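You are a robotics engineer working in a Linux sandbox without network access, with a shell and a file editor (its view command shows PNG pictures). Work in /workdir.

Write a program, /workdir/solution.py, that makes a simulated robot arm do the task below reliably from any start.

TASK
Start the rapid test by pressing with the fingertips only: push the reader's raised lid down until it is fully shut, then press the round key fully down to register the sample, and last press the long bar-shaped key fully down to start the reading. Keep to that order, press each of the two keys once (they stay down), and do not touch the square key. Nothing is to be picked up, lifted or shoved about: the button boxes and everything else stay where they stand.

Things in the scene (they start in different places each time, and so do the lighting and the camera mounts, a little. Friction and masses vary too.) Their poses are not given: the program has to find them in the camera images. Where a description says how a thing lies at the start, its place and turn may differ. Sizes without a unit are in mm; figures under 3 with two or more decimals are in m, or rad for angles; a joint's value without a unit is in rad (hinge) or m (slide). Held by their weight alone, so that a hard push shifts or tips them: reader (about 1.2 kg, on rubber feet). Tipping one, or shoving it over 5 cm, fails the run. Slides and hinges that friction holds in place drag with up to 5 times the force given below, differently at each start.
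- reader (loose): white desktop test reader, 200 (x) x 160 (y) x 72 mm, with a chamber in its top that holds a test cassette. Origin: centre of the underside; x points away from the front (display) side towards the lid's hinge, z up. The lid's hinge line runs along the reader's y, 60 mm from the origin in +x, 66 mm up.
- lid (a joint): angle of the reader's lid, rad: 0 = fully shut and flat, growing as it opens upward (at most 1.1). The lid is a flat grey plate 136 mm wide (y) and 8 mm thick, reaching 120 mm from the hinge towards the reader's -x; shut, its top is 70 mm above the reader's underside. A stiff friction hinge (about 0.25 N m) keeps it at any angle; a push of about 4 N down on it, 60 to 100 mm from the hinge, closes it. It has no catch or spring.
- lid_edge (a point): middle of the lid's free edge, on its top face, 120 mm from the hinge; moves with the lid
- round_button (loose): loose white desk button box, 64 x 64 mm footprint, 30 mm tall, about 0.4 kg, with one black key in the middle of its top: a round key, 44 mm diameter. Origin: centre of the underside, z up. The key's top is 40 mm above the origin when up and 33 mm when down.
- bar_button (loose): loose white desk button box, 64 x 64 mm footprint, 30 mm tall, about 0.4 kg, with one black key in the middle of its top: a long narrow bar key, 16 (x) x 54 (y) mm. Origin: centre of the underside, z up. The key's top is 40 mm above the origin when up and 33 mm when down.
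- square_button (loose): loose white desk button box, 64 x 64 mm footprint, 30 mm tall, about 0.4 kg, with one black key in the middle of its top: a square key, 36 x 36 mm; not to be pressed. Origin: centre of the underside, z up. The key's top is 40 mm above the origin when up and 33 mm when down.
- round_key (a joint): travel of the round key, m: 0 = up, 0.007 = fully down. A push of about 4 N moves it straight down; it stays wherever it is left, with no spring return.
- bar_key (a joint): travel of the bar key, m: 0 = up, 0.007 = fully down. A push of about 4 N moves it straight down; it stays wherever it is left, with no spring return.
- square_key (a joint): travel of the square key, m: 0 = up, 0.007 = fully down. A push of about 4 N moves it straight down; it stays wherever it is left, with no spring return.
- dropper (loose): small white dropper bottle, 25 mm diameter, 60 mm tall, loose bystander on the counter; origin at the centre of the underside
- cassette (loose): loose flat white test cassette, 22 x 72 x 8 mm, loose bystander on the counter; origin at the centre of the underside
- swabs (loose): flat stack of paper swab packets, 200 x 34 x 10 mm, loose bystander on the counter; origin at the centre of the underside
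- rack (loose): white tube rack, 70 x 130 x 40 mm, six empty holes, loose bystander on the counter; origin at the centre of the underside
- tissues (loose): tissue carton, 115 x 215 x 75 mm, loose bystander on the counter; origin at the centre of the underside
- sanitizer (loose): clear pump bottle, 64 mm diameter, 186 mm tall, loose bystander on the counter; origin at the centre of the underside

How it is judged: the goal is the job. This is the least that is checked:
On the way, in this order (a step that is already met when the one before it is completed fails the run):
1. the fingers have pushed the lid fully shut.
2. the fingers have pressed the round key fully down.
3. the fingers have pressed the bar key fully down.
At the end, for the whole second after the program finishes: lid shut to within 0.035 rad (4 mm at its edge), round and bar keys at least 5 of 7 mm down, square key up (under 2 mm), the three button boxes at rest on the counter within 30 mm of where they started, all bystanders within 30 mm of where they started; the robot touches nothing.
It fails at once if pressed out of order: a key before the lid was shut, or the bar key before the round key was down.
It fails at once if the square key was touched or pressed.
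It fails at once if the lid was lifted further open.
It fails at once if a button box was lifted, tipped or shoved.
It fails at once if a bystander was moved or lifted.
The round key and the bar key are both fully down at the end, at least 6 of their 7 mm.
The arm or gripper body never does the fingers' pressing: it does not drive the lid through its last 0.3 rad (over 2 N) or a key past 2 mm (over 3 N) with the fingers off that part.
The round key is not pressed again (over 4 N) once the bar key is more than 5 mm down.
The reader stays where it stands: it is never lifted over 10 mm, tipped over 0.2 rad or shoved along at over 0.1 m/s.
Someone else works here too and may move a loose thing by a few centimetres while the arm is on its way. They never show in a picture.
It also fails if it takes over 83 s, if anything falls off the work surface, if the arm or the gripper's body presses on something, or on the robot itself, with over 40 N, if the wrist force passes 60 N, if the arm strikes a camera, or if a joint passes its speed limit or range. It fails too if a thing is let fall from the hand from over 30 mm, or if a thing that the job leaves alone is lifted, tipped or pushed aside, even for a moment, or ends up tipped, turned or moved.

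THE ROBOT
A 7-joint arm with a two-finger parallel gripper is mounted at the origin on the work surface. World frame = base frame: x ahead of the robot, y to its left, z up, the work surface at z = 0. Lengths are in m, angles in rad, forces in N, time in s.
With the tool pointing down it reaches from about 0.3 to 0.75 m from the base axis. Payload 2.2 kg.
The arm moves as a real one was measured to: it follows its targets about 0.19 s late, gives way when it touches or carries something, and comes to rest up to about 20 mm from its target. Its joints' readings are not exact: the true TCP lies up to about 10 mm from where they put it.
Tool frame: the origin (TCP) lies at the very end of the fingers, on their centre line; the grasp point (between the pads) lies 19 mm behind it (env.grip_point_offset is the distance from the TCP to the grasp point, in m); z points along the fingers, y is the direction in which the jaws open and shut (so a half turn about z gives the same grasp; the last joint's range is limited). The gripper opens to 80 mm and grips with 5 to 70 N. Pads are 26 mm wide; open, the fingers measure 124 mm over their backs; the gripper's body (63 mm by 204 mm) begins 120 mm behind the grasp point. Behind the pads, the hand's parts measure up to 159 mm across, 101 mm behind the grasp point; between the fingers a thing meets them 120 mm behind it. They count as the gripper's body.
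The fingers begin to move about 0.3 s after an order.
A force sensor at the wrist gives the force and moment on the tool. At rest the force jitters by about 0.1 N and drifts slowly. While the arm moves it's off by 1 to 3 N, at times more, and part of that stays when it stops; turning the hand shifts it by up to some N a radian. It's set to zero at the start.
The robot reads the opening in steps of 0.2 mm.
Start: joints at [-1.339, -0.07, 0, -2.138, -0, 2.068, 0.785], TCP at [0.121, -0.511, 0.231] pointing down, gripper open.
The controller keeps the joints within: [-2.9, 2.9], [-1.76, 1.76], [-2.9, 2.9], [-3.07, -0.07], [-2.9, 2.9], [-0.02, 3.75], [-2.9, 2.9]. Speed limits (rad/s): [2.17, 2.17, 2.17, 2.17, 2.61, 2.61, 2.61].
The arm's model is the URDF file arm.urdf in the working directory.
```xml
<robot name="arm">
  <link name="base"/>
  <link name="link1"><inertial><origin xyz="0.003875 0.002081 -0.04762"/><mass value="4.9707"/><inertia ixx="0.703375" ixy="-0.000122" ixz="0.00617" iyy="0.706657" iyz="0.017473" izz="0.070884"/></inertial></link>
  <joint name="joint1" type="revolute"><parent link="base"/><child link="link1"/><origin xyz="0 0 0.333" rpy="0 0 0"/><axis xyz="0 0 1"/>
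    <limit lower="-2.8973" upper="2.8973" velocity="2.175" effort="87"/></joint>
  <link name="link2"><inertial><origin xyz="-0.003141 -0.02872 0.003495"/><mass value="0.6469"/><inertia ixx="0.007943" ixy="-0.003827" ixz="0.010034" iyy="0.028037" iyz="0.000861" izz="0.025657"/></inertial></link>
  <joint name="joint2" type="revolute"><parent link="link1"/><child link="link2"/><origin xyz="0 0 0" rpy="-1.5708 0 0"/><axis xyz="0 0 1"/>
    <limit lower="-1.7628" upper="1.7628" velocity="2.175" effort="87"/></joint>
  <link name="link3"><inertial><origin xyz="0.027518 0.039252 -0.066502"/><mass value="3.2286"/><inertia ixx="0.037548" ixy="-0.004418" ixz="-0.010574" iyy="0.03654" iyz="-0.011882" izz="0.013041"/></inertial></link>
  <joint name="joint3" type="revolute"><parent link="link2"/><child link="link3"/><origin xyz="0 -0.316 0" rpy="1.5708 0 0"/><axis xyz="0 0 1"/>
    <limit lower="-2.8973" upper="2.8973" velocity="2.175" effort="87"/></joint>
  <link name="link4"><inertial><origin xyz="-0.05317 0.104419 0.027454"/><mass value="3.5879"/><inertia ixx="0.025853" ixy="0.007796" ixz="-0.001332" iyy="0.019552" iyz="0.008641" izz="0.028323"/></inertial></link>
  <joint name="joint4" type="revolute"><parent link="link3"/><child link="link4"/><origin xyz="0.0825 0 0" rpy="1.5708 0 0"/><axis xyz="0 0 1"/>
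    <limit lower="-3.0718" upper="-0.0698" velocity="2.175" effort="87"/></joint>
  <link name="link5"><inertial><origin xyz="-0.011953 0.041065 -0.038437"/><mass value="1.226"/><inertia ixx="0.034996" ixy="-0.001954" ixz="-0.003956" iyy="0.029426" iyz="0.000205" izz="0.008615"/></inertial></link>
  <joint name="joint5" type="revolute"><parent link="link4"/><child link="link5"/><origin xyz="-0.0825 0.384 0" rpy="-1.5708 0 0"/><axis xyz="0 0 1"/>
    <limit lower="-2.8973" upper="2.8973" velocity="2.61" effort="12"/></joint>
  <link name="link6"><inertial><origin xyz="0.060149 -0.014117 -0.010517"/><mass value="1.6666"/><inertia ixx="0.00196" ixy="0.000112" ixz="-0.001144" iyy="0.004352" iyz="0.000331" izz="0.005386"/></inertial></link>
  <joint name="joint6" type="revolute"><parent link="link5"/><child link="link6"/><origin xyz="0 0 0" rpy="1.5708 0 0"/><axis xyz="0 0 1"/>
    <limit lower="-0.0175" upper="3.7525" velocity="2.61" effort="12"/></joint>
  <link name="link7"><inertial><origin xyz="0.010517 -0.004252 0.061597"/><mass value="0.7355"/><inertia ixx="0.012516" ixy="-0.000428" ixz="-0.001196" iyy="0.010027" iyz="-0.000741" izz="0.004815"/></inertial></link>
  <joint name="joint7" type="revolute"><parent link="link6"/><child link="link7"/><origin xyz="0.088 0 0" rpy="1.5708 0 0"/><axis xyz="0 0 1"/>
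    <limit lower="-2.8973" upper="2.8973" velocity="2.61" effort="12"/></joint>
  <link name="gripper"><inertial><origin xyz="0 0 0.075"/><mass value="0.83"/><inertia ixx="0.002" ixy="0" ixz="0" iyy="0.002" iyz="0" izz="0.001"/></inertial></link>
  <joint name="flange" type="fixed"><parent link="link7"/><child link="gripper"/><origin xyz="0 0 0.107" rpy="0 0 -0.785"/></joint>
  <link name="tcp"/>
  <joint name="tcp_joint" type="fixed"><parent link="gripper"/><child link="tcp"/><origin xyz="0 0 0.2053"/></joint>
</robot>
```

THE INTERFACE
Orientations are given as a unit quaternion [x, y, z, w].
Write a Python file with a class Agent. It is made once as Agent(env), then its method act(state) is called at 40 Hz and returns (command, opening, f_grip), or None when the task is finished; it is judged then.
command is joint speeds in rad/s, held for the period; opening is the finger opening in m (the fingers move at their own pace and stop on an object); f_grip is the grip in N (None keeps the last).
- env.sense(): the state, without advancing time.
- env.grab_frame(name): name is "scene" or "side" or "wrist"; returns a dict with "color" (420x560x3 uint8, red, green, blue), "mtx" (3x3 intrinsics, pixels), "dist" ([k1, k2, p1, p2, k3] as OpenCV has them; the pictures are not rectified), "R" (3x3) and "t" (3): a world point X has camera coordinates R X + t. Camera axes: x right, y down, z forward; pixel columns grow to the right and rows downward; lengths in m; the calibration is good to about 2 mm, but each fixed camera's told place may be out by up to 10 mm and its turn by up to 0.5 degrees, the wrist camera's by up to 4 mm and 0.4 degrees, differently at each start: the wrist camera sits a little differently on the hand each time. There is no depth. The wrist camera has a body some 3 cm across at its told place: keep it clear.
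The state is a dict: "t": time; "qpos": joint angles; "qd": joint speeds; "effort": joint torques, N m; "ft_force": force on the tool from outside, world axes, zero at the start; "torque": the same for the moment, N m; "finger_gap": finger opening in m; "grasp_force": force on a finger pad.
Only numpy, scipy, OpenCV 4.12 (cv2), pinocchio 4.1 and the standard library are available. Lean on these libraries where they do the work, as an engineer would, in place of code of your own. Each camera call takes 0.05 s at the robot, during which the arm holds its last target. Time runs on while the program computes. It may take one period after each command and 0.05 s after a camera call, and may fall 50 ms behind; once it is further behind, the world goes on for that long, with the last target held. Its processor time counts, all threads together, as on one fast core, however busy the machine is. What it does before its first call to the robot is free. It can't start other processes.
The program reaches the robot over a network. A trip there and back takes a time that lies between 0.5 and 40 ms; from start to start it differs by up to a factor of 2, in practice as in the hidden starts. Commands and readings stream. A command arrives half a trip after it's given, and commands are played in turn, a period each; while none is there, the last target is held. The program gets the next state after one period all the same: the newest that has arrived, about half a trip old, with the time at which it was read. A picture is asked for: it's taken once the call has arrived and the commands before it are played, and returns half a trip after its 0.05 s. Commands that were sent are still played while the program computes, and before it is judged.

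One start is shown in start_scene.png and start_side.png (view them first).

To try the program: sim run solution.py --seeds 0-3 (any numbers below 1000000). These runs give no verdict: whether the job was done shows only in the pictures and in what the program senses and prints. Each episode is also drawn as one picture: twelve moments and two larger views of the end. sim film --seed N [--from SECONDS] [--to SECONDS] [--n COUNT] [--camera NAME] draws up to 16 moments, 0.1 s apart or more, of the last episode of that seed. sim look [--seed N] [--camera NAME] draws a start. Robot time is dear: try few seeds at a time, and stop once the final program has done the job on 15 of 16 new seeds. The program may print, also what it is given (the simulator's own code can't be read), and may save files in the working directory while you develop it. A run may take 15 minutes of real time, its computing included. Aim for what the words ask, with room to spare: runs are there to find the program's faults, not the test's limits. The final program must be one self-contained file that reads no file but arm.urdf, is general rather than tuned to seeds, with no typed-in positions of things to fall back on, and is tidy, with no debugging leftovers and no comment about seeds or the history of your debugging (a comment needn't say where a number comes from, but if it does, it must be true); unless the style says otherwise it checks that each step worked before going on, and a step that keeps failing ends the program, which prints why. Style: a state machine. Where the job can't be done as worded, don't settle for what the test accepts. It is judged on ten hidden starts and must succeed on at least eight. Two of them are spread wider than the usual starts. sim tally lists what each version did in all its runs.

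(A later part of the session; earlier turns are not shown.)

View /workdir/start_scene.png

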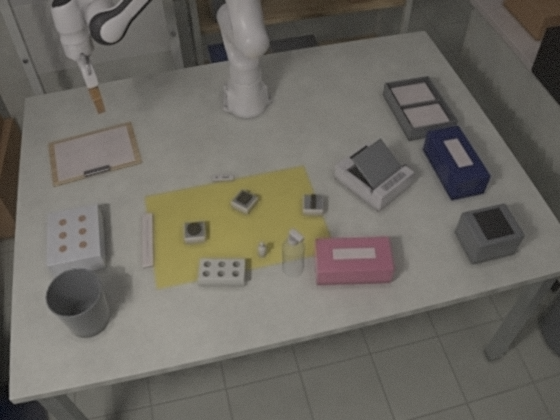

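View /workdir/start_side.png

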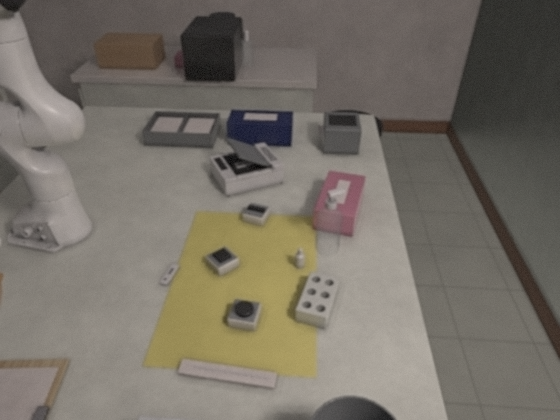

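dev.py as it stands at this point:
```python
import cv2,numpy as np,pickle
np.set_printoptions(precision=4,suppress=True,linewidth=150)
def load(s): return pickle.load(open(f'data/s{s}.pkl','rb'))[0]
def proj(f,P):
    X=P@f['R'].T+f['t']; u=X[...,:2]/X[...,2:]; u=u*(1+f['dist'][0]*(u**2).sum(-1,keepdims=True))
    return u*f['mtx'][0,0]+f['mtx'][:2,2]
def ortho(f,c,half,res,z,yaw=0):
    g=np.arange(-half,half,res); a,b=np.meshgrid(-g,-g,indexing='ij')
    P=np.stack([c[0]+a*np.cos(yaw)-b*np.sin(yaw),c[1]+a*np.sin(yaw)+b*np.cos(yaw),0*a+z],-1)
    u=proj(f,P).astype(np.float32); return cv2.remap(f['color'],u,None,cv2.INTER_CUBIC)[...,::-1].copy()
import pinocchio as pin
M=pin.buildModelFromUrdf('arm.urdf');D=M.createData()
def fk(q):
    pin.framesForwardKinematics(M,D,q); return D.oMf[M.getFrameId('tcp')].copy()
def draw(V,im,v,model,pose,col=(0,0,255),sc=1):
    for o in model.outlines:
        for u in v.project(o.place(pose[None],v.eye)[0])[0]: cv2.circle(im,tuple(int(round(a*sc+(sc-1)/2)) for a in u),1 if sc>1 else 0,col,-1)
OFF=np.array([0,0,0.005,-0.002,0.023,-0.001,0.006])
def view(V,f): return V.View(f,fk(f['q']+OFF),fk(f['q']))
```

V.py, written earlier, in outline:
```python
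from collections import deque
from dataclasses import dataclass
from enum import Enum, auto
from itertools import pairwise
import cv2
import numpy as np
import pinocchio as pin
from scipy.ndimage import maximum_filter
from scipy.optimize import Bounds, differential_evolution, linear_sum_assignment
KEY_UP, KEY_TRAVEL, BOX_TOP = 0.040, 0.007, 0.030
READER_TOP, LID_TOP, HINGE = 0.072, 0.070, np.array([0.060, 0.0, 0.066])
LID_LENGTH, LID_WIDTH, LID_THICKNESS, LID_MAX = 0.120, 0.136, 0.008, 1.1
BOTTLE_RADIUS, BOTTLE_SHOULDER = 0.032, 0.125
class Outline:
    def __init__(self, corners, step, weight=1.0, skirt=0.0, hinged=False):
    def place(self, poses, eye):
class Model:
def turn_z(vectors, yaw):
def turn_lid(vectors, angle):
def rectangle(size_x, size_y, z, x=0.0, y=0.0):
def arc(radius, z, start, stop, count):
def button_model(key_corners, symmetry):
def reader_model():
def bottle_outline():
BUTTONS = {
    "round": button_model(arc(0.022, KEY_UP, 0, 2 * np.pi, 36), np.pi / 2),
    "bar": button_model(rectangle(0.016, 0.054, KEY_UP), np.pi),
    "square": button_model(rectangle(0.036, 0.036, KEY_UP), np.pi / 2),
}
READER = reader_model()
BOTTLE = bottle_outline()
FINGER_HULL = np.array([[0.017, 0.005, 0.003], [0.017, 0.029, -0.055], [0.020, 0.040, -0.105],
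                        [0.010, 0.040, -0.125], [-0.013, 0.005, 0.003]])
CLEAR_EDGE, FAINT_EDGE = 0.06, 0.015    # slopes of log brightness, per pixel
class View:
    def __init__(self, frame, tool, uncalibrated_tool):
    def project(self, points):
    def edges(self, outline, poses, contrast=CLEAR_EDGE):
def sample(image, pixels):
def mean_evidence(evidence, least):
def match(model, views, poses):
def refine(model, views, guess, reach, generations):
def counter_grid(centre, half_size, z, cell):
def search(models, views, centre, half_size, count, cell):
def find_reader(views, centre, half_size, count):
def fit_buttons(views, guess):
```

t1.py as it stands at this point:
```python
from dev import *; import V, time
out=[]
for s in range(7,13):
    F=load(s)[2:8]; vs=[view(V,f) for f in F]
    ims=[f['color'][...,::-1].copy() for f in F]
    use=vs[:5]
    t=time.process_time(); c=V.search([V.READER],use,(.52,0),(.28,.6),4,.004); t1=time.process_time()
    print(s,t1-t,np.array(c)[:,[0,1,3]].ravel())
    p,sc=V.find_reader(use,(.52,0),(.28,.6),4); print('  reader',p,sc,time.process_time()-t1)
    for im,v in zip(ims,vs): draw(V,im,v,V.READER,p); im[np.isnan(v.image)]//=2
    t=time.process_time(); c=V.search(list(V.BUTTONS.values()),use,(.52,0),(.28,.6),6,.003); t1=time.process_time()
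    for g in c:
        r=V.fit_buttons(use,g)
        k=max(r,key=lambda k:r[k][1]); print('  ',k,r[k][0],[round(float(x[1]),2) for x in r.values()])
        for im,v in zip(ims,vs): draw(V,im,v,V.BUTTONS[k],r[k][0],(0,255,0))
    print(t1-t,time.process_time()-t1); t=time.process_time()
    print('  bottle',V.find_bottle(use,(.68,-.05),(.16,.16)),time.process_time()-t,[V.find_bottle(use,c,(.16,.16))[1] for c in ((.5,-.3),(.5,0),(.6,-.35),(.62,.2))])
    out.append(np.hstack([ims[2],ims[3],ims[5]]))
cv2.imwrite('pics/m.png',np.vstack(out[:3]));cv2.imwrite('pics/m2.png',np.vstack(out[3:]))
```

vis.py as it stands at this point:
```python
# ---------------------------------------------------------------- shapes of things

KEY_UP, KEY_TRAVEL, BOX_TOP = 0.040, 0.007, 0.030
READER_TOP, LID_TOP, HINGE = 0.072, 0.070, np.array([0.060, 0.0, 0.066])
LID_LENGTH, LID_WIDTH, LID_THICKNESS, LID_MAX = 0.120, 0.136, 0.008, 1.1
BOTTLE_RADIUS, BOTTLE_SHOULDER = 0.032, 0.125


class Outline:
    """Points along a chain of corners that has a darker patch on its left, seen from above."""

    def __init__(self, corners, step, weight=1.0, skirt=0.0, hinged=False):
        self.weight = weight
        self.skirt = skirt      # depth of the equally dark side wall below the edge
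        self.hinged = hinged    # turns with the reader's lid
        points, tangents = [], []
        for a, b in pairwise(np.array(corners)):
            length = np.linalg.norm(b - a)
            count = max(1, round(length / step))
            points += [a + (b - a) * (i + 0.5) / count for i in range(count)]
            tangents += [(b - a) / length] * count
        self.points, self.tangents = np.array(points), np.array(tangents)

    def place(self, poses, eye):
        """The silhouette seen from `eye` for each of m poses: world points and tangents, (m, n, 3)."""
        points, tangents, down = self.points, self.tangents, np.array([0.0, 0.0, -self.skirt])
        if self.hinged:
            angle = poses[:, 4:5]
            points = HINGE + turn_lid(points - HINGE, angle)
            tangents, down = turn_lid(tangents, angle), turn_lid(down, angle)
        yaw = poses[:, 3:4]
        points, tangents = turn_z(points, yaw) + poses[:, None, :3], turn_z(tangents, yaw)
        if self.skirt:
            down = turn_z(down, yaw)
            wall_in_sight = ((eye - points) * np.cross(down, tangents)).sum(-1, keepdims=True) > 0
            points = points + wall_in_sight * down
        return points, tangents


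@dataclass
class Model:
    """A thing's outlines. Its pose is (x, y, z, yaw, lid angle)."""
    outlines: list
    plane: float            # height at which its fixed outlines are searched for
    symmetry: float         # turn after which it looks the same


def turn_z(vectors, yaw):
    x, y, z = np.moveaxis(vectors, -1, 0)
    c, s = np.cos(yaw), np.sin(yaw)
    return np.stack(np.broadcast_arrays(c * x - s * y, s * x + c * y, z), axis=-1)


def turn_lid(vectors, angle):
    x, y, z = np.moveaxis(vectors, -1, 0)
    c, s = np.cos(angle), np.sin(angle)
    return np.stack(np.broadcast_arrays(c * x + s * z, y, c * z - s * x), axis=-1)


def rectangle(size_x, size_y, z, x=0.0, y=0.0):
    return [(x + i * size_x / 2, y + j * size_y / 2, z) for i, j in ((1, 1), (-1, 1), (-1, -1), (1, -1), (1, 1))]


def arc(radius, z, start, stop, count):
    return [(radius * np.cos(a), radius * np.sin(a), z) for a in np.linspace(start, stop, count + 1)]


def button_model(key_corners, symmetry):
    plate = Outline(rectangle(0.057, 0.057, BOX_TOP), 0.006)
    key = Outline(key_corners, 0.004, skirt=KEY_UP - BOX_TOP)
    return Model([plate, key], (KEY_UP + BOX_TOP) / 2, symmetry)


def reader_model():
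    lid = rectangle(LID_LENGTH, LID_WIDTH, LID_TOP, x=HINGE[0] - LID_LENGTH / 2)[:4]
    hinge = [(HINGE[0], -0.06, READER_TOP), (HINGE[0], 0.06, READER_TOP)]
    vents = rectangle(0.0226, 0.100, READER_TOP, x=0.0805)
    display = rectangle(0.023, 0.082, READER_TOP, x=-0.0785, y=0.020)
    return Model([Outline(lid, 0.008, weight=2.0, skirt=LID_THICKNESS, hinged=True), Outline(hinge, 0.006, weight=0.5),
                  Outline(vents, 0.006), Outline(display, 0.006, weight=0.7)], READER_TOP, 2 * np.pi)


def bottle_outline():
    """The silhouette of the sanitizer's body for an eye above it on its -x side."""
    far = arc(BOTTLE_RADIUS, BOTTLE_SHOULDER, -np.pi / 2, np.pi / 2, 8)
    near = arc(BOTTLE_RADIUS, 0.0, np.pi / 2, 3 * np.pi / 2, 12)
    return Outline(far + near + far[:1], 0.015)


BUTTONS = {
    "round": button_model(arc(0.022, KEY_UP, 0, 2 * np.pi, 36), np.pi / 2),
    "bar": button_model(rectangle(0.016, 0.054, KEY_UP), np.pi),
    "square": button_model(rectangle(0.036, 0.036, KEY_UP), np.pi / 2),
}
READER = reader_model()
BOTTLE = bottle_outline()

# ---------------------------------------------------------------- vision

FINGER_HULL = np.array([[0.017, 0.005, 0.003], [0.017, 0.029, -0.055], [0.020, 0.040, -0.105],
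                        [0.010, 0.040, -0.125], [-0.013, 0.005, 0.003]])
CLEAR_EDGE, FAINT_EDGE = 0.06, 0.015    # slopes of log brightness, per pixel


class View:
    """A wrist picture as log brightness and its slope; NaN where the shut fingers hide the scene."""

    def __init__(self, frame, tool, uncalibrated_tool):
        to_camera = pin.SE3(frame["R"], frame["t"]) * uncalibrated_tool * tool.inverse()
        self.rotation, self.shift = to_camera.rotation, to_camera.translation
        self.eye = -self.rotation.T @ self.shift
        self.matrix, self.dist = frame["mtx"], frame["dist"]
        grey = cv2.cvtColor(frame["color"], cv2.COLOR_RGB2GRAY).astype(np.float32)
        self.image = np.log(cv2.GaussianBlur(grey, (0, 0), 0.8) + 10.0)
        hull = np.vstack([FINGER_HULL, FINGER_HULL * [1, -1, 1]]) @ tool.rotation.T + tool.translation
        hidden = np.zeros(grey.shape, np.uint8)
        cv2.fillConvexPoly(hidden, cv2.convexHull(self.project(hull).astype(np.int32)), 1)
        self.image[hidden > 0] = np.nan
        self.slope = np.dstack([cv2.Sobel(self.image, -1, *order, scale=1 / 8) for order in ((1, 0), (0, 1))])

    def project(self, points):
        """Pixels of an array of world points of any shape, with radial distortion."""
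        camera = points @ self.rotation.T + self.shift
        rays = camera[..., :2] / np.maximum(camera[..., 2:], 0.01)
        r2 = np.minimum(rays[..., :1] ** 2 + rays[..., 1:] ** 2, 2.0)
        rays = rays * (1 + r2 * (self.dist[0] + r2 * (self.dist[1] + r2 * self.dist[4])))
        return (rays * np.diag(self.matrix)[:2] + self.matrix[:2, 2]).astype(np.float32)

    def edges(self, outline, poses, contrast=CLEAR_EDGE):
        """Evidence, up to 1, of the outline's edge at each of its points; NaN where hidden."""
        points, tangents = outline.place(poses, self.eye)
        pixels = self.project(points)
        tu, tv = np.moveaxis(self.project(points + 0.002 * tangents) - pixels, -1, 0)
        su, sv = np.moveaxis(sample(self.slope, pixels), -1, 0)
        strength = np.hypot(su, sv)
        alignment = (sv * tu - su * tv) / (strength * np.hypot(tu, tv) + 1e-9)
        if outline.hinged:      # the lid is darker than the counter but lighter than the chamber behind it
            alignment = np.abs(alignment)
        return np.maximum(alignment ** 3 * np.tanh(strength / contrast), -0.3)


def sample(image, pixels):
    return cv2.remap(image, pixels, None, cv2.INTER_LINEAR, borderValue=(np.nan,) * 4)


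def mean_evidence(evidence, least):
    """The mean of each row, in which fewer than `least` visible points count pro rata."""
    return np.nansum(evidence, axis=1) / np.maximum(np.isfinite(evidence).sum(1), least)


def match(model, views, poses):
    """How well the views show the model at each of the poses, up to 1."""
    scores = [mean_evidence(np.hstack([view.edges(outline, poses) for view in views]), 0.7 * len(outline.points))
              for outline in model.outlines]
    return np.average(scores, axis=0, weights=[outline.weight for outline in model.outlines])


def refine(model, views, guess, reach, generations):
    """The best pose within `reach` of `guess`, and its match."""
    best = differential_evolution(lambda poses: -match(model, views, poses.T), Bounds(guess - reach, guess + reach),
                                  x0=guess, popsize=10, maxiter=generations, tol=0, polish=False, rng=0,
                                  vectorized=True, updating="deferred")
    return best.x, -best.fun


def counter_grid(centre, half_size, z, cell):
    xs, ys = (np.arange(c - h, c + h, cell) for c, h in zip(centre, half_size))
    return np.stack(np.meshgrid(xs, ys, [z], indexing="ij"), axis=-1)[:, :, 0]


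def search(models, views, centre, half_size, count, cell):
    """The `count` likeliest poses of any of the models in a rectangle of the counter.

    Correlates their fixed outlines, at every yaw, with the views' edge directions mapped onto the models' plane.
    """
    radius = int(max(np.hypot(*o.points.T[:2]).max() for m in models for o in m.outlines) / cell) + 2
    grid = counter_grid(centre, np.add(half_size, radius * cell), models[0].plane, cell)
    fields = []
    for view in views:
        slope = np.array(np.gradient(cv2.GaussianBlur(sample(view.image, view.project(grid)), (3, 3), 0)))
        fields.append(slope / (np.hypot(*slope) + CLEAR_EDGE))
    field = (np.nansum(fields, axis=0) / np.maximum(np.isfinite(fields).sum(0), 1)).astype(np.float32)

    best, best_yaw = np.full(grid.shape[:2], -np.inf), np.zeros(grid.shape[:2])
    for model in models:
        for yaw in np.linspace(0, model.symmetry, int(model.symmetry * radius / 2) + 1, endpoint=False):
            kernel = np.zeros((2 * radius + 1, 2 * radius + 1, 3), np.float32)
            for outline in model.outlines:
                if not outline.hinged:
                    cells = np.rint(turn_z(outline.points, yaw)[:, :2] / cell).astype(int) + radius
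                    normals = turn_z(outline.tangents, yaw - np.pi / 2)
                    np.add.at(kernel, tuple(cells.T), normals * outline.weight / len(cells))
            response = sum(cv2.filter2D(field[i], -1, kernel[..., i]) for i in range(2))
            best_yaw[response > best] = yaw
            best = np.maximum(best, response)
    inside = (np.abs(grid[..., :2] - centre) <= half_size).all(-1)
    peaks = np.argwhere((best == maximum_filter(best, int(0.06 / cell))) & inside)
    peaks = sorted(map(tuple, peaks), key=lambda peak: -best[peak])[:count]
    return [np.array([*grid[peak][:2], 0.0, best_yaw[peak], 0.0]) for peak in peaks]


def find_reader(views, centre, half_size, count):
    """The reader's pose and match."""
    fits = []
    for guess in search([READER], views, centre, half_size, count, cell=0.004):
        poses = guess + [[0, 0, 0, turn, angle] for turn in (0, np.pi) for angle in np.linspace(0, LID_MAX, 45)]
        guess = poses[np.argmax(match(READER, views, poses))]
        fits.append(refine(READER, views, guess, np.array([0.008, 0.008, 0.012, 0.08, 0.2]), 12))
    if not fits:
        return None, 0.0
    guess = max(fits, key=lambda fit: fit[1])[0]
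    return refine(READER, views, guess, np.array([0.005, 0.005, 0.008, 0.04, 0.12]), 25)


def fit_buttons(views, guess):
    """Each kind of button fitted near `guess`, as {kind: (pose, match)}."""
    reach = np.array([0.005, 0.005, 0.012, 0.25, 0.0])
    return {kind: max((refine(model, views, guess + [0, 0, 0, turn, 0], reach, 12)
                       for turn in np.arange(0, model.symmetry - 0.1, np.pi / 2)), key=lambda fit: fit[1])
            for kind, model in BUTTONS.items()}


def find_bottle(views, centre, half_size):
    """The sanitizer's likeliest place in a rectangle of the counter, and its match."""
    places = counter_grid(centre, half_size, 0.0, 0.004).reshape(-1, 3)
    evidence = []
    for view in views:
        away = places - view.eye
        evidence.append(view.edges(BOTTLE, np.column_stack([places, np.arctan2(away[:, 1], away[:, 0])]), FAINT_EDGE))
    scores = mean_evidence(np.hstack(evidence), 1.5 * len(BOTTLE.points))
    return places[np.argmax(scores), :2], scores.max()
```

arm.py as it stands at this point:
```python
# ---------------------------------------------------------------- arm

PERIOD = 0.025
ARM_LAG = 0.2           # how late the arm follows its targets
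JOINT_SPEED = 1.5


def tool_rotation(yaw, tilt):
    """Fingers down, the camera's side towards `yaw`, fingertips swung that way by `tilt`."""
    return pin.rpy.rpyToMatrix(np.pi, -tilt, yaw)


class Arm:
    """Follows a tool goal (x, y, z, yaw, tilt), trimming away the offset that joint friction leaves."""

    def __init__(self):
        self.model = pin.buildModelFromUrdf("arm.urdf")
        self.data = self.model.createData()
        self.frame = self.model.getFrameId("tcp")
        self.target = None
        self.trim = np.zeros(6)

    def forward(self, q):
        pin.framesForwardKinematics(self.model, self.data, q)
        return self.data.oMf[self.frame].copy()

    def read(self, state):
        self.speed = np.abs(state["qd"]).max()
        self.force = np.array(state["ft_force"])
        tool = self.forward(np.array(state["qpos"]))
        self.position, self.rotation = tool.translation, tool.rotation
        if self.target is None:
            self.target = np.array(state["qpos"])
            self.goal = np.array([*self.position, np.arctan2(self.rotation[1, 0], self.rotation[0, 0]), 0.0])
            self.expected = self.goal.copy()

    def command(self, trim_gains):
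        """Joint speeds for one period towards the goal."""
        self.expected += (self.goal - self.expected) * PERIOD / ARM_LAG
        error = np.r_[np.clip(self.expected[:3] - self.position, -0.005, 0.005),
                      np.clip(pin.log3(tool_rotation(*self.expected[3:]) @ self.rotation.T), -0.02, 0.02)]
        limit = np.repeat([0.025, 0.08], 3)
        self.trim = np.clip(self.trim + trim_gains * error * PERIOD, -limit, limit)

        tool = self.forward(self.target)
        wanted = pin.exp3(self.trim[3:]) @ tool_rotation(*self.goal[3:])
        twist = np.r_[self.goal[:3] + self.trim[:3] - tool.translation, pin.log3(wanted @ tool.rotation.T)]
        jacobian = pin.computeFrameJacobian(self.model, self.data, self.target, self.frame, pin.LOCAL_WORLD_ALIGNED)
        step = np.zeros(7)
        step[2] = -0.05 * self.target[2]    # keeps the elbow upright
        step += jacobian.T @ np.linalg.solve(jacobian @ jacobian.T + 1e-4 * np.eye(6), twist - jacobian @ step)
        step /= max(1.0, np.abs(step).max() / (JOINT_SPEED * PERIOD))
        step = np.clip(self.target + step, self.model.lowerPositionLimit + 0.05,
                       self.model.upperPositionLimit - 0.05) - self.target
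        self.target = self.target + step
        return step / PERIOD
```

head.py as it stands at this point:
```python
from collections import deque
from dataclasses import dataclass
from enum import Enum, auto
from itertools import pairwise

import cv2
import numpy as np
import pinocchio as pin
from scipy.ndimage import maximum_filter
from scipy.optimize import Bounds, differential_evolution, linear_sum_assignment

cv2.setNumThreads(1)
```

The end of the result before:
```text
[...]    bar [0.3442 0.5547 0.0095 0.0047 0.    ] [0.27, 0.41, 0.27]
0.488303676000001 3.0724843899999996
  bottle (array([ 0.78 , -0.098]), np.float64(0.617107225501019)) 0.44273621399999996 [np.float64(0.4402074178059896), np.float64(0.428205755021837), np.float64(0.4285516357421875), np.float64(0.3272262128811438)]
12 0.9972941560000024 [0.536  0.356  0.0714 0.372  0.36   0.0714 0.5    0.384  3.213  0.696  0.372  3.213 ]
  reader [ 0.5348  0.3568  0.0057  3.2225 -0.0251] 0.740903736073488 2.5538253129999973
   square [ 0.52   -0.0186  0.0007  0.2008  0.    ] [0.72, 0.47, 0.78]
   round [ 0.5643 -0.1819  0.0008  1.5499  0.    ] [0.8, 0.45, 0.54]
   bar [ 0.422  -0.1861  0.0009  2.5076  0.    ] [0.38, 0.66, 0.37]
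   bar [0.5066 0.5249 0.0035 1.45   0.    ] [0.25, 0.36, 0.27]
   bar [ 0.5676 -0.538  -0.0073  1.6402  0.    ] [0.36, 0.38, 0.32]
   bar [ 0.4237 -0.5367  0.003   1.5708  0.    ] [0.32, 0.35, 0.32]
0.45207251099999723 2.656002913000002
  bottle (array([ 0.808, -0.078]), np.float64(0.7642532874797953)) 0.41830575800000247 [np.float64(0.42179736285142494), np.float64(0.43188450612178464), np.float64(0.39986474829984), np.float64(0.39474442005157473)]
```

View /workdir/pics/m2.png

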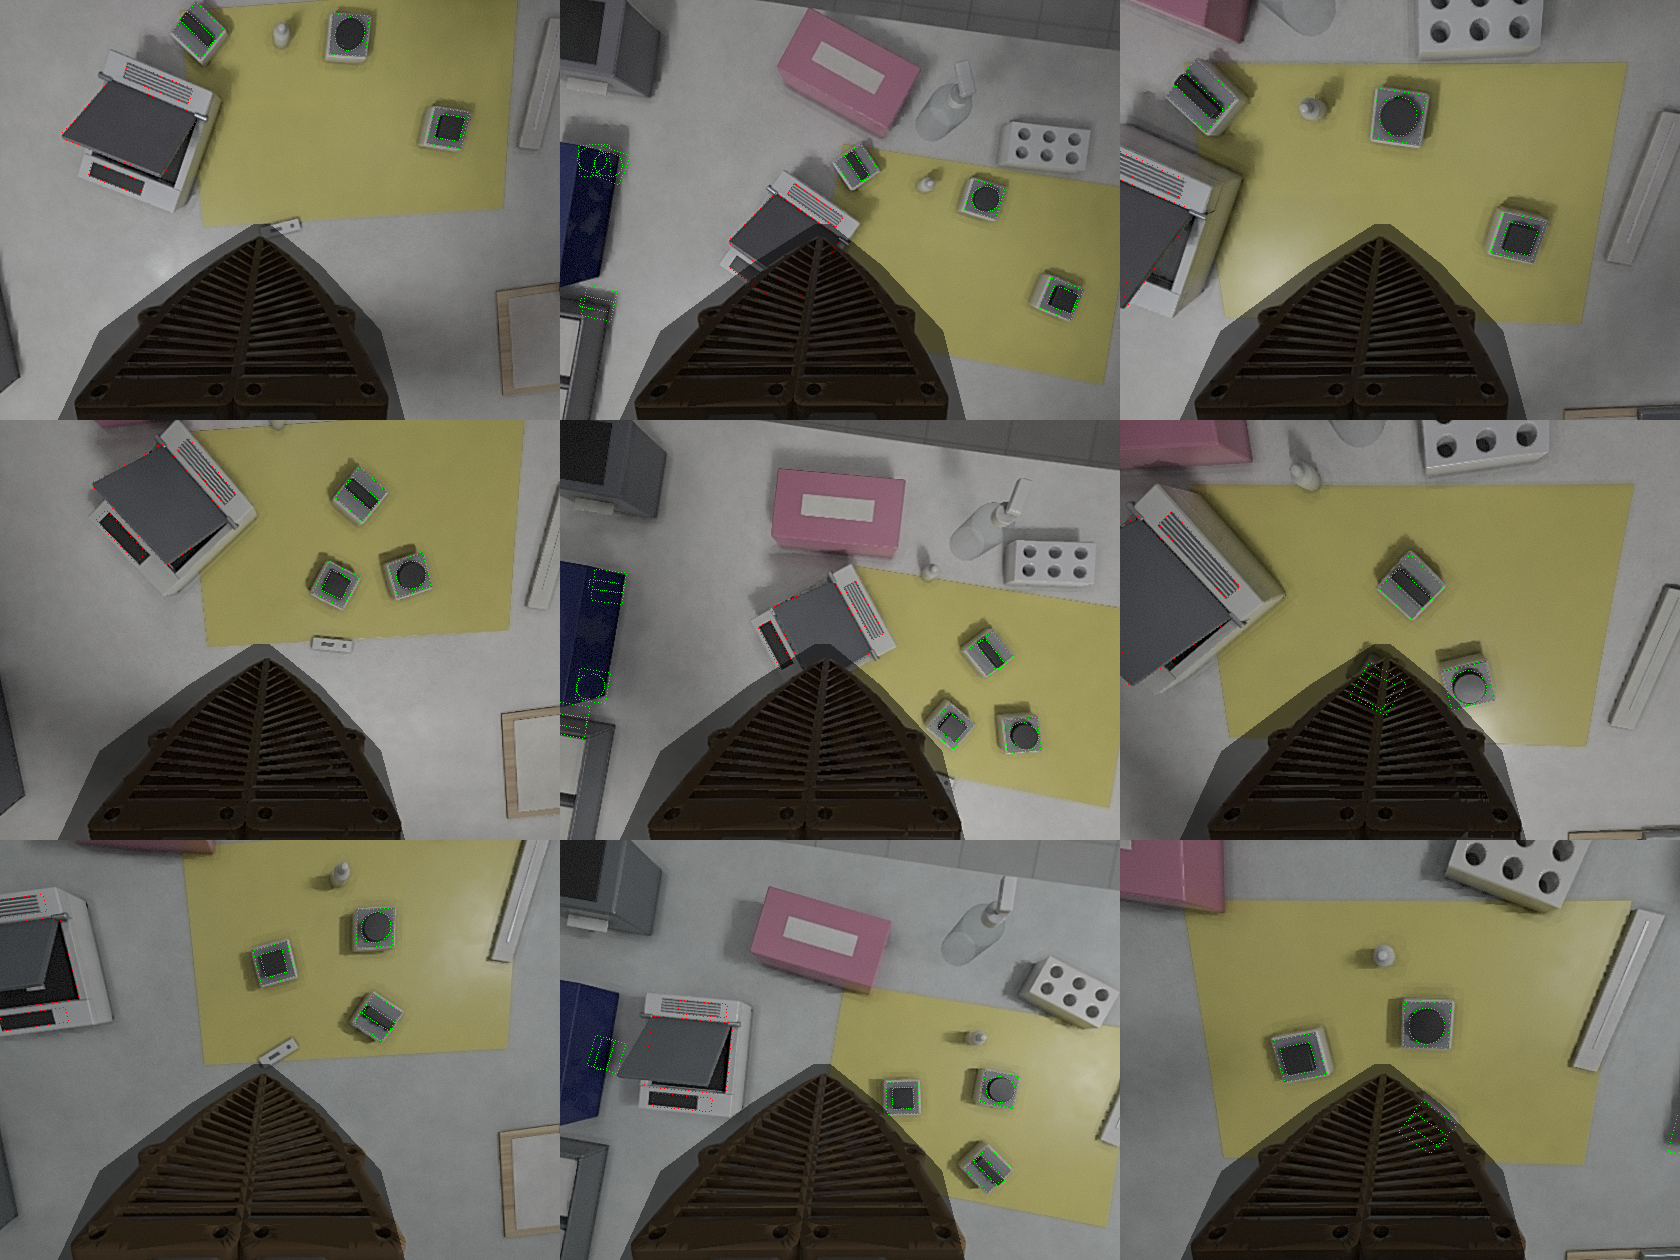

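```bash
cd /workdir; python3 - <<'E'
s=open('vis.py').read()
a=s.index('def find_reader'); b=s.index('def find_bottle')
s=s[:a]+'''def fit_reader(views, guess, least_angle, generations):
    """The reader fitted near `guess` with its lid at any angle from `least_angle` up: pose and match."""
    guess, _ = refine(READER_BODY, views, guess, np.array([0.008, 0.008, 0.008, 0.08, 0.0]), 10)
    poses = np.array([[*guess[:4], angle] for angle in np.arange(least_angle, LID_MAX + 0.02, 0.02)])
    guess = poses[np.argmax(match(READER, views, poses))]
    return refine(READER, views, guess, np.array([0.004, 0.004, 0.008, 0.03, 0.08]), generations)


def fit_button(kind, views, guess):
    """One kind of button fitted near `guess`, at any quarter turn: pose and match."""
    model, reach = BUTTONS[kind], np.array([0.005, 0.005, 0.008, 0.25, 0.0])
    return best_fit(refine(model, views, guess + [0, 0, 0, turn, 0], reach, 12)
                    for turn in np.arange(0, model.symmetry - 0.1, np.pi / 2))


def best_fit(fits):
    return max(fits, key=lambda fit: fit[1], default=(None, 0.0))


def find_reader(views):
    """The reader with its lid raised, anywhere on the counter: pose and match."""
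    guesses = search([READER_BODY], views, *WORKSPACE, count=3, cell=0.004)
    return best_fit(fit_reader(views, guess + [0, 0, 0, turn, 0], LID_RAISED, 8)
                    for guess in guesses for turn in (0, np.pi))


def find_buttons(views):
    """The three button boxes, told apart by the best one-to-one assignment: {kind: (pose, match)}."""
    guesses = search(list(BUTTONS.values()), views, *WORKSPACE, count=5, cell=0.003)
    fits = {kind: [fit_button(kind, views, guess) for guess in guesses] for kind in BUTTONS}
    _, chosen = linear_sum_assignment([[score for _, score in row] for row in fits.values()], maximize=True)
    return {kind: fits[kind][index] for kind, index in zip(BUTTONS, chosen)}


'''+s[b:]
s=s.replace('''            for outline in model.outlines:
                if not outline.hinged:
                    cells = np.rint(turn_z(outline.points, yaw)[:, :2] / cell).astype(int) + radius
                    normals = turn_z(outline.tangents, yaw - np.pi / 2)
                    np.add.at(kernel, tuple(cells.T), normals * outline.weight / len(cells))
''','''            for outline in model.outlines:
                cells = np.rint(turn_z(outline.points, yaw)[:, :2] / cell).astype(int) + radius
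                normals = turn_z(outline.tangents, yaw - np.pi / 2)
                np.add.at(kernel, tuple(cells.T), normals * outline.weight / len(cells))
''').replace("Correlates their fixed outlines","Correlates their outlines").replace("its fixed outlines","its outlines")
a=s.index('def reader_model'); b=s.index('def bottle_outline')
s=s[:a]+'''def reader_models():
    """The markings on the reader's top, without and with the lid."""
    hinge = Outline([(HINGE[0], -0.06, READER_TOP), (HINGE[0], 0.06, READER_TOP)], 0.006, weight=0.5)
    vents = Outline(rectangle(0.0226, 0.100, READER_TOP, x=0.0805), 0.006)
    display = Outline(rectangle(0.023, 0.082, READER_TOP, x=-0.0785, y=0.020), 0.006, weight=0.7)
    lid = Outline(rectangle(LID_LENGTH, LID_WIDTH, LID_TOP, x=HINGE[0] - LID_LENGTH / 2)[:4], 0.008,
                  weight=2.0, skirt=LID_THICKNESS, hinged=True)
    return Model([hinge, vents, display], READER_TOP, 2 * np.pi), Model([hinge, vents, display, lid], READER_TOP, 2 * np.pi)


'''+s[b:]
s=s.replace("READER = reader_model()","READER_BODY, READER = reader_models()").replace("alignment ** 3","alignment ** 7")
s=s.replace("CLEAR_EDGE, FAINT","WORKSPACE = (0.52, 0.0), (0.28, 0.6)    # centre and half size of the counter within reach\nLID_RAISED = 0.25\nCLEAR_EDGE, FAINT")
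s=s.replace("0.7 * len(outline.points)","0.5 * len(outline.points)")
open('vis.py','w').write(s)
E
cat > arm.py <<'E'


# ---------------------------------------------------------------- arm

PERIOD = 0.025
LAG_PERIODS = 8         # how late the arm follows its targets
JOINT_SPEED = 1.5
TRIM_GAIN = 3.0
# True joint angles minus their readings, calibrated by bringing wrist views of the same things into agreement.
JOINT_OFFSETS = np.array([0.0, 0.0, 0.005, -0.002, 0.023, -0.001, 0.006])


def tool_rotation(yaw, tilt):
    """Fingers down, the camera's side towards `yaw`, fingertips swung that way by `tilt`."""
    return pin.rpy.rpyToMatrix(np.pi, -tilt, yaw)


def wrap(angle):
    return (angle + np.pi) % (2 * np.pi) - np.pi


class Arm:
    """Follows a tool goal (x, y, z, yaw, tilt), trimming away the offset that joint friction leaves."""

    def __init__(self):
        self.model = pin.buildModelFromUrdf("arm.urdf")
        self.data = self.model.createData()
        self.frame = self.model.getFrameId("tcp")
        self.target = None
        self.trim = np.zeros(7)
        self.trimming = True

    def forward(self, q):
        pin.framesForwardKinematics(self.model, self.data, q)
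        return self.data.oMf[self.frame].copy()

    def step_towards(self, q, goal, posture_step=np.zeros(7)):
        """The joint step that takes the tool from `q` to `goal`, to first order."""
        tool = self.forward(q)
        twist = np.r_[goal[:3] - tool.translation, pin.log3(tool_rotation(*goal[3:]) @ tool.rotation.T)]
        jacobian = pin.computeFrameJacobian(self.model, self.data, q, self.frame, pin.LOCAL_WORLD_ALIGNED)
        damped = jacobian @ jacobian.T + 1e-4 * np.eye(6)
        return posture_step + jacobian.T @ np.linalg.solve(damped, twist - jacobian @ posture_step)

    def read(self, state):
        self.q = state["qpos"] + JOINT_OFFSETS
        self.speed = np.abs(state["qd"]).max()
        self.force = np.array(state["ft_force"])
        self.tool, self.uncalibrated_tool = self.forward(self.q), self.forward(self.q - JOINT_OFFSETS)
        self.position = self.tool.translation
        if self.target is None:
            self.target, self.reference = self.q.copy(), self.q.copy()
            self.goal = np.array([*self.position, np.arctan2(*self.tool.rotation[1::-1, 0]), 0.0])
            self.past_goals = deque([self.goal.copy()] * LAG_PERIODS, LAG_PERIODS)

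    def command(self):
        """Joint speeds for one period towards the goal."""
        due = self.past_goals[0]
        self.past_goals.append(self.goal.copy())
        if self.trimming:
            # The lag is known too roughly to tell the offset from it during fast moves.
            pace = np.linalg.norm((self.goal - due) * [1, 1, 1, 0.1, 0.3]) / (LAG_PERIODS * PERIOD)
            gain = TRIM_GAIN / (1 + (pace / 0.06) ** 4)
            self.trim = np.clip(self.trim + gain * PERIOD * self.step_towards(self.q, due), -0.06, 0.06)
        elbow_upright = -0.05 * self.reference * np.eye(7)[2]
        self.reference += self.step_towards(self.reference, self.goal, elbow_upright)
        wanted = np.clip(self.reference + self.trim, self.model.lowerPositionLimit + 0.05,
                         self.model.upperPositionLimit - 0.05)
        step = wanted - self.target
        step /= max(1.0, np.abs(step).max() / (JOINT_SPEED * PERIOD))
        self.target += step
        return step / PERIOD
E
cat > task.py <<'E'


# ---------------------------------------------------------------- the job

SURVEY_STOPS = [(-0.65, 0.42, 0.38, 0.1), (-0.35, 0.56, 0.41, 0.26), (-0.05, 0.42, 0.38, 0.1),
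                (0.15, 0.56, 0.41, 0.26), (0.55, 0.50, 0.40, 0.18)]     # bearing, radius, height, tilt
TRAVEL_HEIGHT = 0.25    # fingertips above everything on the counter
AIM_HEIGHT = 0.135      # fingertips above the sanitizer's shoulder
TIP_HALF_WIDTH = 0.013
BODY_HALF_SIZE = np.array([0.0315, 0.102])
CAMERA_PLACE, CAMERA_RADIUS = np.array([0.077, 0.011]), 0.02
PUMP_CLEARANCE = 0.055  # wanted between the hand and the sanitizer's axis; covers its nozzle
LID_LEVERS = 0.105, 0.092   # the tip's distance from the hinge as the push starts and as it ends
TOUCH_FORCE = 2.5
STOP_FORCE = 25.0       # more than the stiffest hinge or key drags with
SIDE_FORCE_LIMIT = 15.0
MIN_MATCH, MIN_BOTTLE_MATCH = 0.35, 0.4
MOVED = 0.012           # a thing found this far from where it was last seen is looked at afresh
MAX_FAILURES = 3        # per step
TIME_LIMIT = 79.0


class State(Enum):
    SURVEY = auto()
    FIND_LID = auto()
    PUSH_LID = auto()
    CHECK_LID = auto()
    FIND_KEY = auto()
    AIM_KEY = auto()
    PRESS_KEY = auto()
    DONE = auto()


class StepFailed(Exception):
    pass


def on_thing(pose, point):
    """A point given in a thing's frame, in the world."""
    return pose[:3] + turn_z(np.array(point), pose[3])


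def bearing(pose):
    return np.arctan2(pose[1], pose[0])


def lid_yaw(reader):
    """The hand's yaw with the tip's long side across the hinge, within the last joint's range."""
    turn = wrap(reader[3] - bearing(reader))
    return bearing(reader) + (turn if abs(turn) < 1.8 else wrap(turn + np.pi))


def lid_path(reader):
    """TCP positions that shut the lid, from the top down.

    The tip creeps towards the hinge, so that its friction holds the reader down instead of dragging it forwards.
    """
    angles, levers = np.linspace(max(reader[4], 0.05), 0.0, 30), np.linspace(*LID_LEVERS, 30)
    contacts = HINGE + turn_lid(np.column_stack([-levers, 0 * levers, 0 * levers + LID_THICKNESS / 2]), angles)
    return on_thing(reader, contacts + [TIP_HALF_WIDTH, 0, 0])


def key_yaw(kind, button, bottle):
    """The hand's yaw that keeps it off the sanitizer, lays the tip across the bar and turns the wrist least."""
    turns = np.arange(-1.8, 3.3, 0.1)
    yaws = bearing(button) + turns
    cost = 0.3 * np.abs(turns)
    if kind == "bar":
        cost += np.sin(yaws - button[3]) ** 2
    if bottle is not None:
        seen = turn_z(np.r_[bottle - button[:2], 0.0], -yaws)[:, :2]
        from_body = np.linalg.norm(np.maximum(np.abs(seen) - BODY_HALF_SIZE, 0), axis=1)
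        from_camera = np.linalg.norm(seen - CAMERA_PLACE, axis=1) - CAMERA_RADIUS
        cost += 200 * np.maximum(PUMP_CLEARANCE - from_body, 0) + 20 * np.maximum(PUMP_CLEARANCE - from_camera, 0)
    return yaws[np.argmin(cost)]


class Agent:
    """Each state is a generator that yields once per period and returns the next state."""

    def __init__(self, env):
        self.env = env
        self.arm = Arm()
        self.keys_left = ["round", "bar"]
        self.failures = Counter()
        self.machine = self.run()

    def act(self, state):
        self.time = state["t"]
        self.arm.read(state)
        if self.time > TIME_LIMIT:
            self.report("stopped: out of time")
            return None
        try:
            next(self.machine)
        except StopIteration:
            return None
        return self.arm.command(), 0.0, 30.0

    def report(self, text):
        print(f"{self.time:5.1f} s  {text}")

    def run(self):
        states = {      # what each state does, and where to resume if it fails
            State.SURVEY: (self.survey, State.SURVEY),
            State.FIND_LID: (self.find_lid, State.FIND_LID),
            State.PUSH_LID: (self.push_lid, State.FIND_LID),
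            State.CHECK_LID: (self.check_lid, State.FIND_LID),
            State.FIND_KEY: (self.find_key, State.FIND_KEY),
            State.AIM_KEY: (self.aim_key, State.FIND_KEY),
            State.PRESS_KEY: (self.press_key, State.FIND_KEY),
        }
        state = State.SURVEY
        while state is not State.DONE:
            step, resume = states[state]
            try:
                state = yield from step()
            except StepFailed as reason:
                self.report(f"{state.name} failed: {reason}")
                self.failures[resume] += 1
                yield from self.rise()
                if self.failures[resume] > MAX_FAILURES:
                    self.report(f"stopped: {state.name} keeps failing: {reason}")
                    return
                state = resume
        yield from self.settle()
        self.report("done: lid shut, round key and bar key pressed")

    # ------------------------------------------------------------ states

    def survey(self):
        views = []
        for stop_bearing, radius, height, tilt in SURVEY_STOPS:
            yaw = stop_bearing + 0.1 * self.failures[State.SURVEY]
            yield from self.move([radius * np.cos(yaw), radius * np.sin(yaw), height], yaw, tilt)
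            views.append((yield from self.look()))
        found = {"reader": find_reader(views), **find_buttons(views)}
        for name, (_, score) in found.items():
            if score < MIN_MATCH:
                raise StepFailed(f"{name} not found (match {score:.2f})")
        self.poses = {name: pose for name, (pose, _) in found.items()}
        self.bottles = {}
        for kind in self.keys_left:
            place, score = find_bottle(views, self.poses[kind][:2], (0.2, 0.2))
            self.bottles[kind] = place if score > MIN_BOTTLE_MATCH else None
        self.report("found " + ", ".join(f"{name} at {pose[:2].round(3)} (match {score:.2f})"
                                         for name, (pose, score) in found.items()))
        return State.FIND_LID

    def find_lid(self):
        yield from self.hover(self.poses["reader"], lid_yaw(self.poses["reader"]), 0.07, State.FIND_LID)
        self.relocate_reader((yield from self.look()))
        return State.PUSH_LID

    def push_lid(self):
        yaw = lid_yaw(self.poses["reader"])
        yield from self.move(lid_path(self.poses["reader"])[0] + [0, 0, 0.035], yaw, speed=0.15)
        if self.relocate_reader((yield from self.look())) > MOVED:
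            raise StepFailed("the reader has been moved")
        path = lid_path(self.poses["reader"])
        yield from self.move(path[0] + [0, 0, 0.025], yaw, speed=0.1)
        yield from self.settle(tolerance=0.003)
        yield from self.press(path, speed=0.035)
        above_shut = self.arm.position[2] - path[-1, 2]
        self.report(f"lid pushed from {self.poses['reader'][4]:.2f} rad, stopped {above_shut * 1000:+.1f} mm from shut")
        if abs(above_shut) > 0.012:
            raise StepFailed("the fingers did not stop at the height of the shut lid")
        yield from self.rise()
        return State.CHECK_LID

    def check_lid(self):
        view = yield from self.look()
        pose, score = fit_reader([view], self.poses["reader"], 0.0, 20)
        self.report(f"lid seen at {pose[4]:.2f} rad (match {score:.2f})")
        if score < MIN_MATCH or pose[4] > 0.12:
            raise StepFailed("the lid is not seen to be shut")
        return State.FIND_KEY

    def find_key(self):
        kind = self.keys_left[0]
        button = self.poses[kind]
        yield from self.hover(button, key_yaw(kind, button, self.bottles[kind]), 0.04, State.FIND_KEY)
        self.relocate_button(kind, (yield from self.look()))
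        return State.AIM_KEY

    def aim_key(self):
        kind = self.keys_left[0]
        button = self.poses[kind]
        yaw = key_yaw(kind, button, self.bottles[kind])
        spot = button[:3] + turn_z(np.array([-0.015, 0.0, AIM_HEIGHT]), yaw)
        if abs(yaw - self.arm.goal[3]) > 0.3:
            yield from self.move([*spot[:2], TRAVEL_HEIGHT], yaw)
        yield from self.move(spot, yaw, speed=0.15)
        if self.relocate_button(kind, (yield from self.look())) > MOVED:
            return State.AIM_KEY
        return State.PRESS_KEY

    def press_key(self):
        kind, yaw = self.keys_left[0], self.arm.goal[3]
        top = self.poses[kind][:3] + [0, 0, KEY_UP]
        yield from self.move(top + [0, 0, 0.022], yaw, speed=0.08)
        yield from self.settle(tolerance=0.002)
        view = yield from self.look()
        _, score = refine(BUTTONS[kind], [view], self.poses[kind], np.array([0.003, 0.003, 0.002, 0.05, 0.0]), 8)
        if score < MIN_MATCH:
            raise StepFailed(f"the {kind} key is no longer under the fingers (match {score:.2f})")
        travel = yield from self.press(np.array([top, top - [0, 0, KEY_TRAVEL]]), speed=0.02)
        miss = self.arm.position - top + [0, 0, KEY_TRAVEL]
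        self.report(f"{kind} key (match {score:.2f}) gave {travel * 1000:.1f} mm, "
                    f"stopped {(miss * 1000).round(1)} mm from where expected")
        if abs(miss[2]) > 0.01 or np.hypot(*miss[:2]) > 0.008:
            raise StepFailed(f"the fingers did not stop on the {kind} key")
        yield from self.rise()
        self.keys_left.pop(0)
        self.failures[State.FIND_KEY] = 0
        return State.FIND_KEY if self.keys_left else State.DONE

    # ------------------------------------------------------------ looking

    def look(self):
        yield from self.settle()
        return View(self.env.grab_frame("wrist"), self.arm.tool, self.arm.uncalibrated_tool)

    def relocate_reader(self, view):
        last = self.poses["reader"]
        guesses = [last] + [guess + [0, 0, 0, np.pi * (abs(wrap(guess[3] - last[3])) > np.pi / 2), 0]
                            for guess in search([READER_BODY], [view], last[:2], (0.06, 0.06), 1, 0.003)]
        return self.update("reader", *best_fit(fit_reader([view], guess, 0.0, 20) for guess in guesses))

    def relocate_button(self, kind, view):
        last = self.poses[kind]
        guesses = [last] + search([BUTTONS[kind]], [view], last[:2], (0.055, 0.055), 1, 0.002)
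        pose, score = best_fit(fit_button(kind, [view], guess) for guess in guesses)
        if any(fit_button(other, [view], pose)[1] > score + 0.05 for other in BUTTONS if other != kind):
            raise StepFailed(f"the key in sight does not look {kind}")
        return self.update(kind, *refine(BUTTONS[kind], [view], pose, np.array([0.002, 0.002, 0.005, 0.05, 0.0]), 15))

    def update(self, name, pose, score):
        """Takes a new sighting of a thing; returns how far it is from the last."""
        if score < MIN_MATCH:
            raise StepFailed(f"{name} not in sight (match {score:.2f})")
        shift = np.linalg.norm(pose[:2] - self.poses[name][:2])
        self.poses[name] = pose
        self.report(f"{name} seen {shift * 1000:.1f} mm from its last place (match {score:.2f})")
        return shift

    # ------------------------------------------------------------ moving

    def move(self, position, yaw, tilt=0.0, speed=0.3):
        start, end = self.arm.goal.copy(), np.array([*position, yaw, tilt])
        duration = max(np.linalg.norm((end - start)[:3]) / speed, np.abs(end - start)[3:].max() / 0.8, 0.5)
        for u in np.linspace(0, 1, int(duration / PERIOD))[1:]:
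            self.arm.goal = start + (end - start) * u * u * (3 - 2 * u)
            yield

    def settle(self, tolerance=np.inf):
        """Waits until the arm is almost at rest, within `tolerance` of its goal across the counter."""
        for period in range(int(3.0 / PERIOD)):
            error = np.linalg.norm(self.arm.position[:2] - self.arm.goal[:2])
            if period > LAG_PERIODS + 4 and self.arm.speed < 0.06 and error < tolerance:
                return
            yield
        if error > 2 * tolerance:
            raise StepFailed(f"the arm stays {error * 1000:.0f} mm from its goal")

    def hover(self, pose, yaw, stand_off, state):
        """Goes to look at a thing from travel height; after each failure from another side, to shift any glare."""
        side = (0.0, 0.08, -0.08, 0.0)[self.failures[state]]
        spot = pose[:3] + turn_z(np.array([-stand_off, side, 0.0]), yaw)
        yield from self.move([*spot[:2], TRAVEL_HEIGHT], yaw)

    def rise(self):
        """Lets go of whatever is pressed and goes straight up to travel height."""
        x, y, z, yaw, tilt = self.arm.goal
        if not self.arm.trimming:
            yield from self.move([x, y, self.arm.position[2] + 0.02], yaw, speed=0.08)
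            self.arm.trimming = True
        if z < TRAVEL_HEIGHT:
            yield from self.move([x, y, TRAVEL_HEIGHT], yaw, tilt, speed=0.2)

    def press(self, path, speed):
        """Pushes down along a falling path until a hard stop; returns how far the part gave way."""
        forces = []
        for _ in range(6):
            forces.append(self.arm.force)
            yield
        bias, touched_at = np.mean(forces, axis=0), None
        while True:
            force, height = self.arm.force - bias, self.arm.position[2]
            if touched_at is None and force[2] > TOUCH_FORCE:
                touched_at, self.arm.trimming = height, False
            if force[2] > STOP_FORCE:
                break
            if np.hypot(*force[:2]) > SIDE_FORCE_LIMIT:
                raise StepFailed("the fingers are pushed aside")
            if height < path[-1, 2] - 0.015 or self.arm.goal[2] < height - 0.08:
                raise StepFailed("the fingers met no stop")
            self.arm.goal[:2] = [np.interp(height - 0.004, path[::-1, 2], path[::-1, axis]) for axis in range(2)]
            self.arm.goal[2] -= speed * PERIOD
            yield
        for _ in range(12):
            yield
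        return touched_at - self.arm.position[2]
E
sed -i 's/import deque/import Counter, deque/' head.py
cat > wrap.py <<'E'


import pickle
_A=Agent
class Agent(_A):
    def __init__(s,env):
        s.fr=[]; s.log=[]; outer=s
        class E:
            def grab_frame(_,n):
                f=env.grab_frame(n); f['q']=outer.st['qpos']; f['t_']=outer.st['t']; f['name']=n; outer.fr.append(f); return f
        super().__init__(E())
    def act(s,st):
        s.st=st; r=super().act(st)
        s.log.append(np.r_[st['t'],s.arm.goal,s.arm.position,s.arm.force,s.arm.speed,s.arm.trimming,pin.log3(tool_rotation(*s.arm.goal[3:])@s.arm.tool.rotation.T),st['qpos']])
        if r is None:
            k=int(abs(s.fr[0]['color'][:9,:9].sum())); pickle.dump((s.fr,np.array(s.log),getattr(s,'poses',0)),open(f'data/r_{k}.pkl','wb')); print('ID',k)
        return r
E
cat > build.sh <<'E'
cat head.py vis.py arm.py task.py > solution.py; cp solution.py V.py; cat solution.py wrap.py > dbg.py
E
cat > go.sh <<'E'
sh build.sh; sim run dbg.py --seeds $1 > out.txt; cat out.txt
awk '/^seed [0-9]+: /{s=$2; sub(":","",s)} /ID /{print "mv data/r_" $2 ".pkl data/r" s ".pkl"}' out.txt | sh
E
sh build.sh; cat > t1.py <<'E'
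from dev import *; import V, time
for s in range(7,13):
    use=[view(V,f) for f in load(s)[2:7]]
    t=time.process_time(); print(s,V.find_reader(use),time.process_time()-t); t=time.process_time()
    for k,(p,sc) in V.find_buttons(use).items(): print('  ',k,p,[round(float(V.fit_button(o,use,p)[1]),2) for o in V.BUTTONS])
    print('  ',V.find_bottle(use,(.65,-.05),(.2,.2)),V.find_bottle(use,(.5,-.3),(.2,.2))[1])
E
OMP_NUM_THREADS=1 python3 t1.py
```

```text
7 (array([ 0.5851,  0.3068, -0.0045,  6.237 ,  0.6179]), np.float64(0.7981303910902102)) 2.9850334370000002
   round [ 0.4883 -0.2013  0.0027  1.1484  0.    ] [0.78, 0.44, 0.52]
   bar [ 0.5007 -0.3442  0.0032  0.2819  0.    ] [0.36, 0.67, 0.36]
   square [ 0.6245 -0.0689  0.0025  1.4583  0.    ] [0.63, 0.43, 0.73]
   (array([ 0.754, -0.01 ]), np.float64(0.701050171485314)) 0.37271041358077284
8 (array([ 0.4749,  0.2032, -0.0002,  6.1582,  0.7675]), np.float64(0.7840145300068484)) 2.9024349150000006
   round [ 0.4392 -0.0417 -0.0002  0.3967  0.    ] [0.79, 0.44, 0.5]
   bar [ 0.5325 -0.1124  0.0027  1.2924  0.    ] [0.32, 0.68, 0.33]
   square [ 0.5301 -0.2655  0.0029  0.0132  0.    ] [0.61, 0.38, 0.65]
   (array([ 0.802, -0.03 ]), np.float64(0.7090630425347222)) 0.410105730357923
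9 (array([0.6058, 0.2543, 0.0013, 0.093 , 0.73  ]), np.float64(0.692685169363344)) 2.870154394
   round [ 0.4687 -0.4111 -0.0026  0.3896  0.    ] [0.8, 0.45, 0.46]
   bar [ 0.4348 -0.0904 -0.0041  0.682   0.    ] [0.32, 0.69, 0.31]
   square [ 0.6315  0.0257 -0.0033  0.5649  0.    ] [0.6, 0.43, 0.72]
   (array([ 0.77 , -0.082]), np.float64(0.6613095871945645)) 0.3452925682067871
10 (array([ 0.5121,  0.1806, -0.0059,  5.8487,  0.7234]), np.float64(0.8167880284065862)) 3.0302075419999994
   round [ 0.6456 -0.1449 -0.0024  1.4366  0.    ] [0.81, 0.45, 0.51]
   bar [ 0.6673  0.0889 -0.0014  2.3355  0.    ] [0.34, 0.72, 0.33]
   square [ 0.4951 -0.3018 -0.0032  1.3675  0.    ] [0.61, 0.41, 0.7]
   (array([ 0.77 , -0.038]), np.float64(0.6589101674605389)) 0.38243842611507495
11 (array([ 0.5728,  0.1332, -0.0007,  5.3825,  0.5215]), np.float64(0.675751884255848)) 2.611743812999997
   round [ 0.4554 -0.2389  0.0031  0.2701  0.    ] [0.73, 0.37, 0.44]
   bar [ 0.586  -0.161   0.0025  2.4012  0.    ] [0.28, 0.64, 0.27]
   square [ 0.448  -0.1174  0.0018  1.0464  0.    ] [0.52, 0.34, 0.6]
   (array([ 0.778, -0.098]), np.float64(0.580240539882494)) 0.3557848612467448
12 (array([0.5336, 0.3573, 0.0032, 0.0798, 0.61  ]), np.float64(0.8475209927767867)) 2.5952032980000013
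   round [ 0.5648 -0.182   0.0006  1.5542  0.    ] [0.76, 0.42, 0.46]
   bar [ 0.4218 -0.1862  0.0008  2.5103  0.    ] [0.33, 0.6, 0.33]
   square [ 0.5202 -0.0184  0.0015  0.2056  0.    ] [0.64, 0.45, 0.73]
   (array([ 0.81 , -0.078]), np.float64(0.720343096502896)) 0.3463456865767358
```

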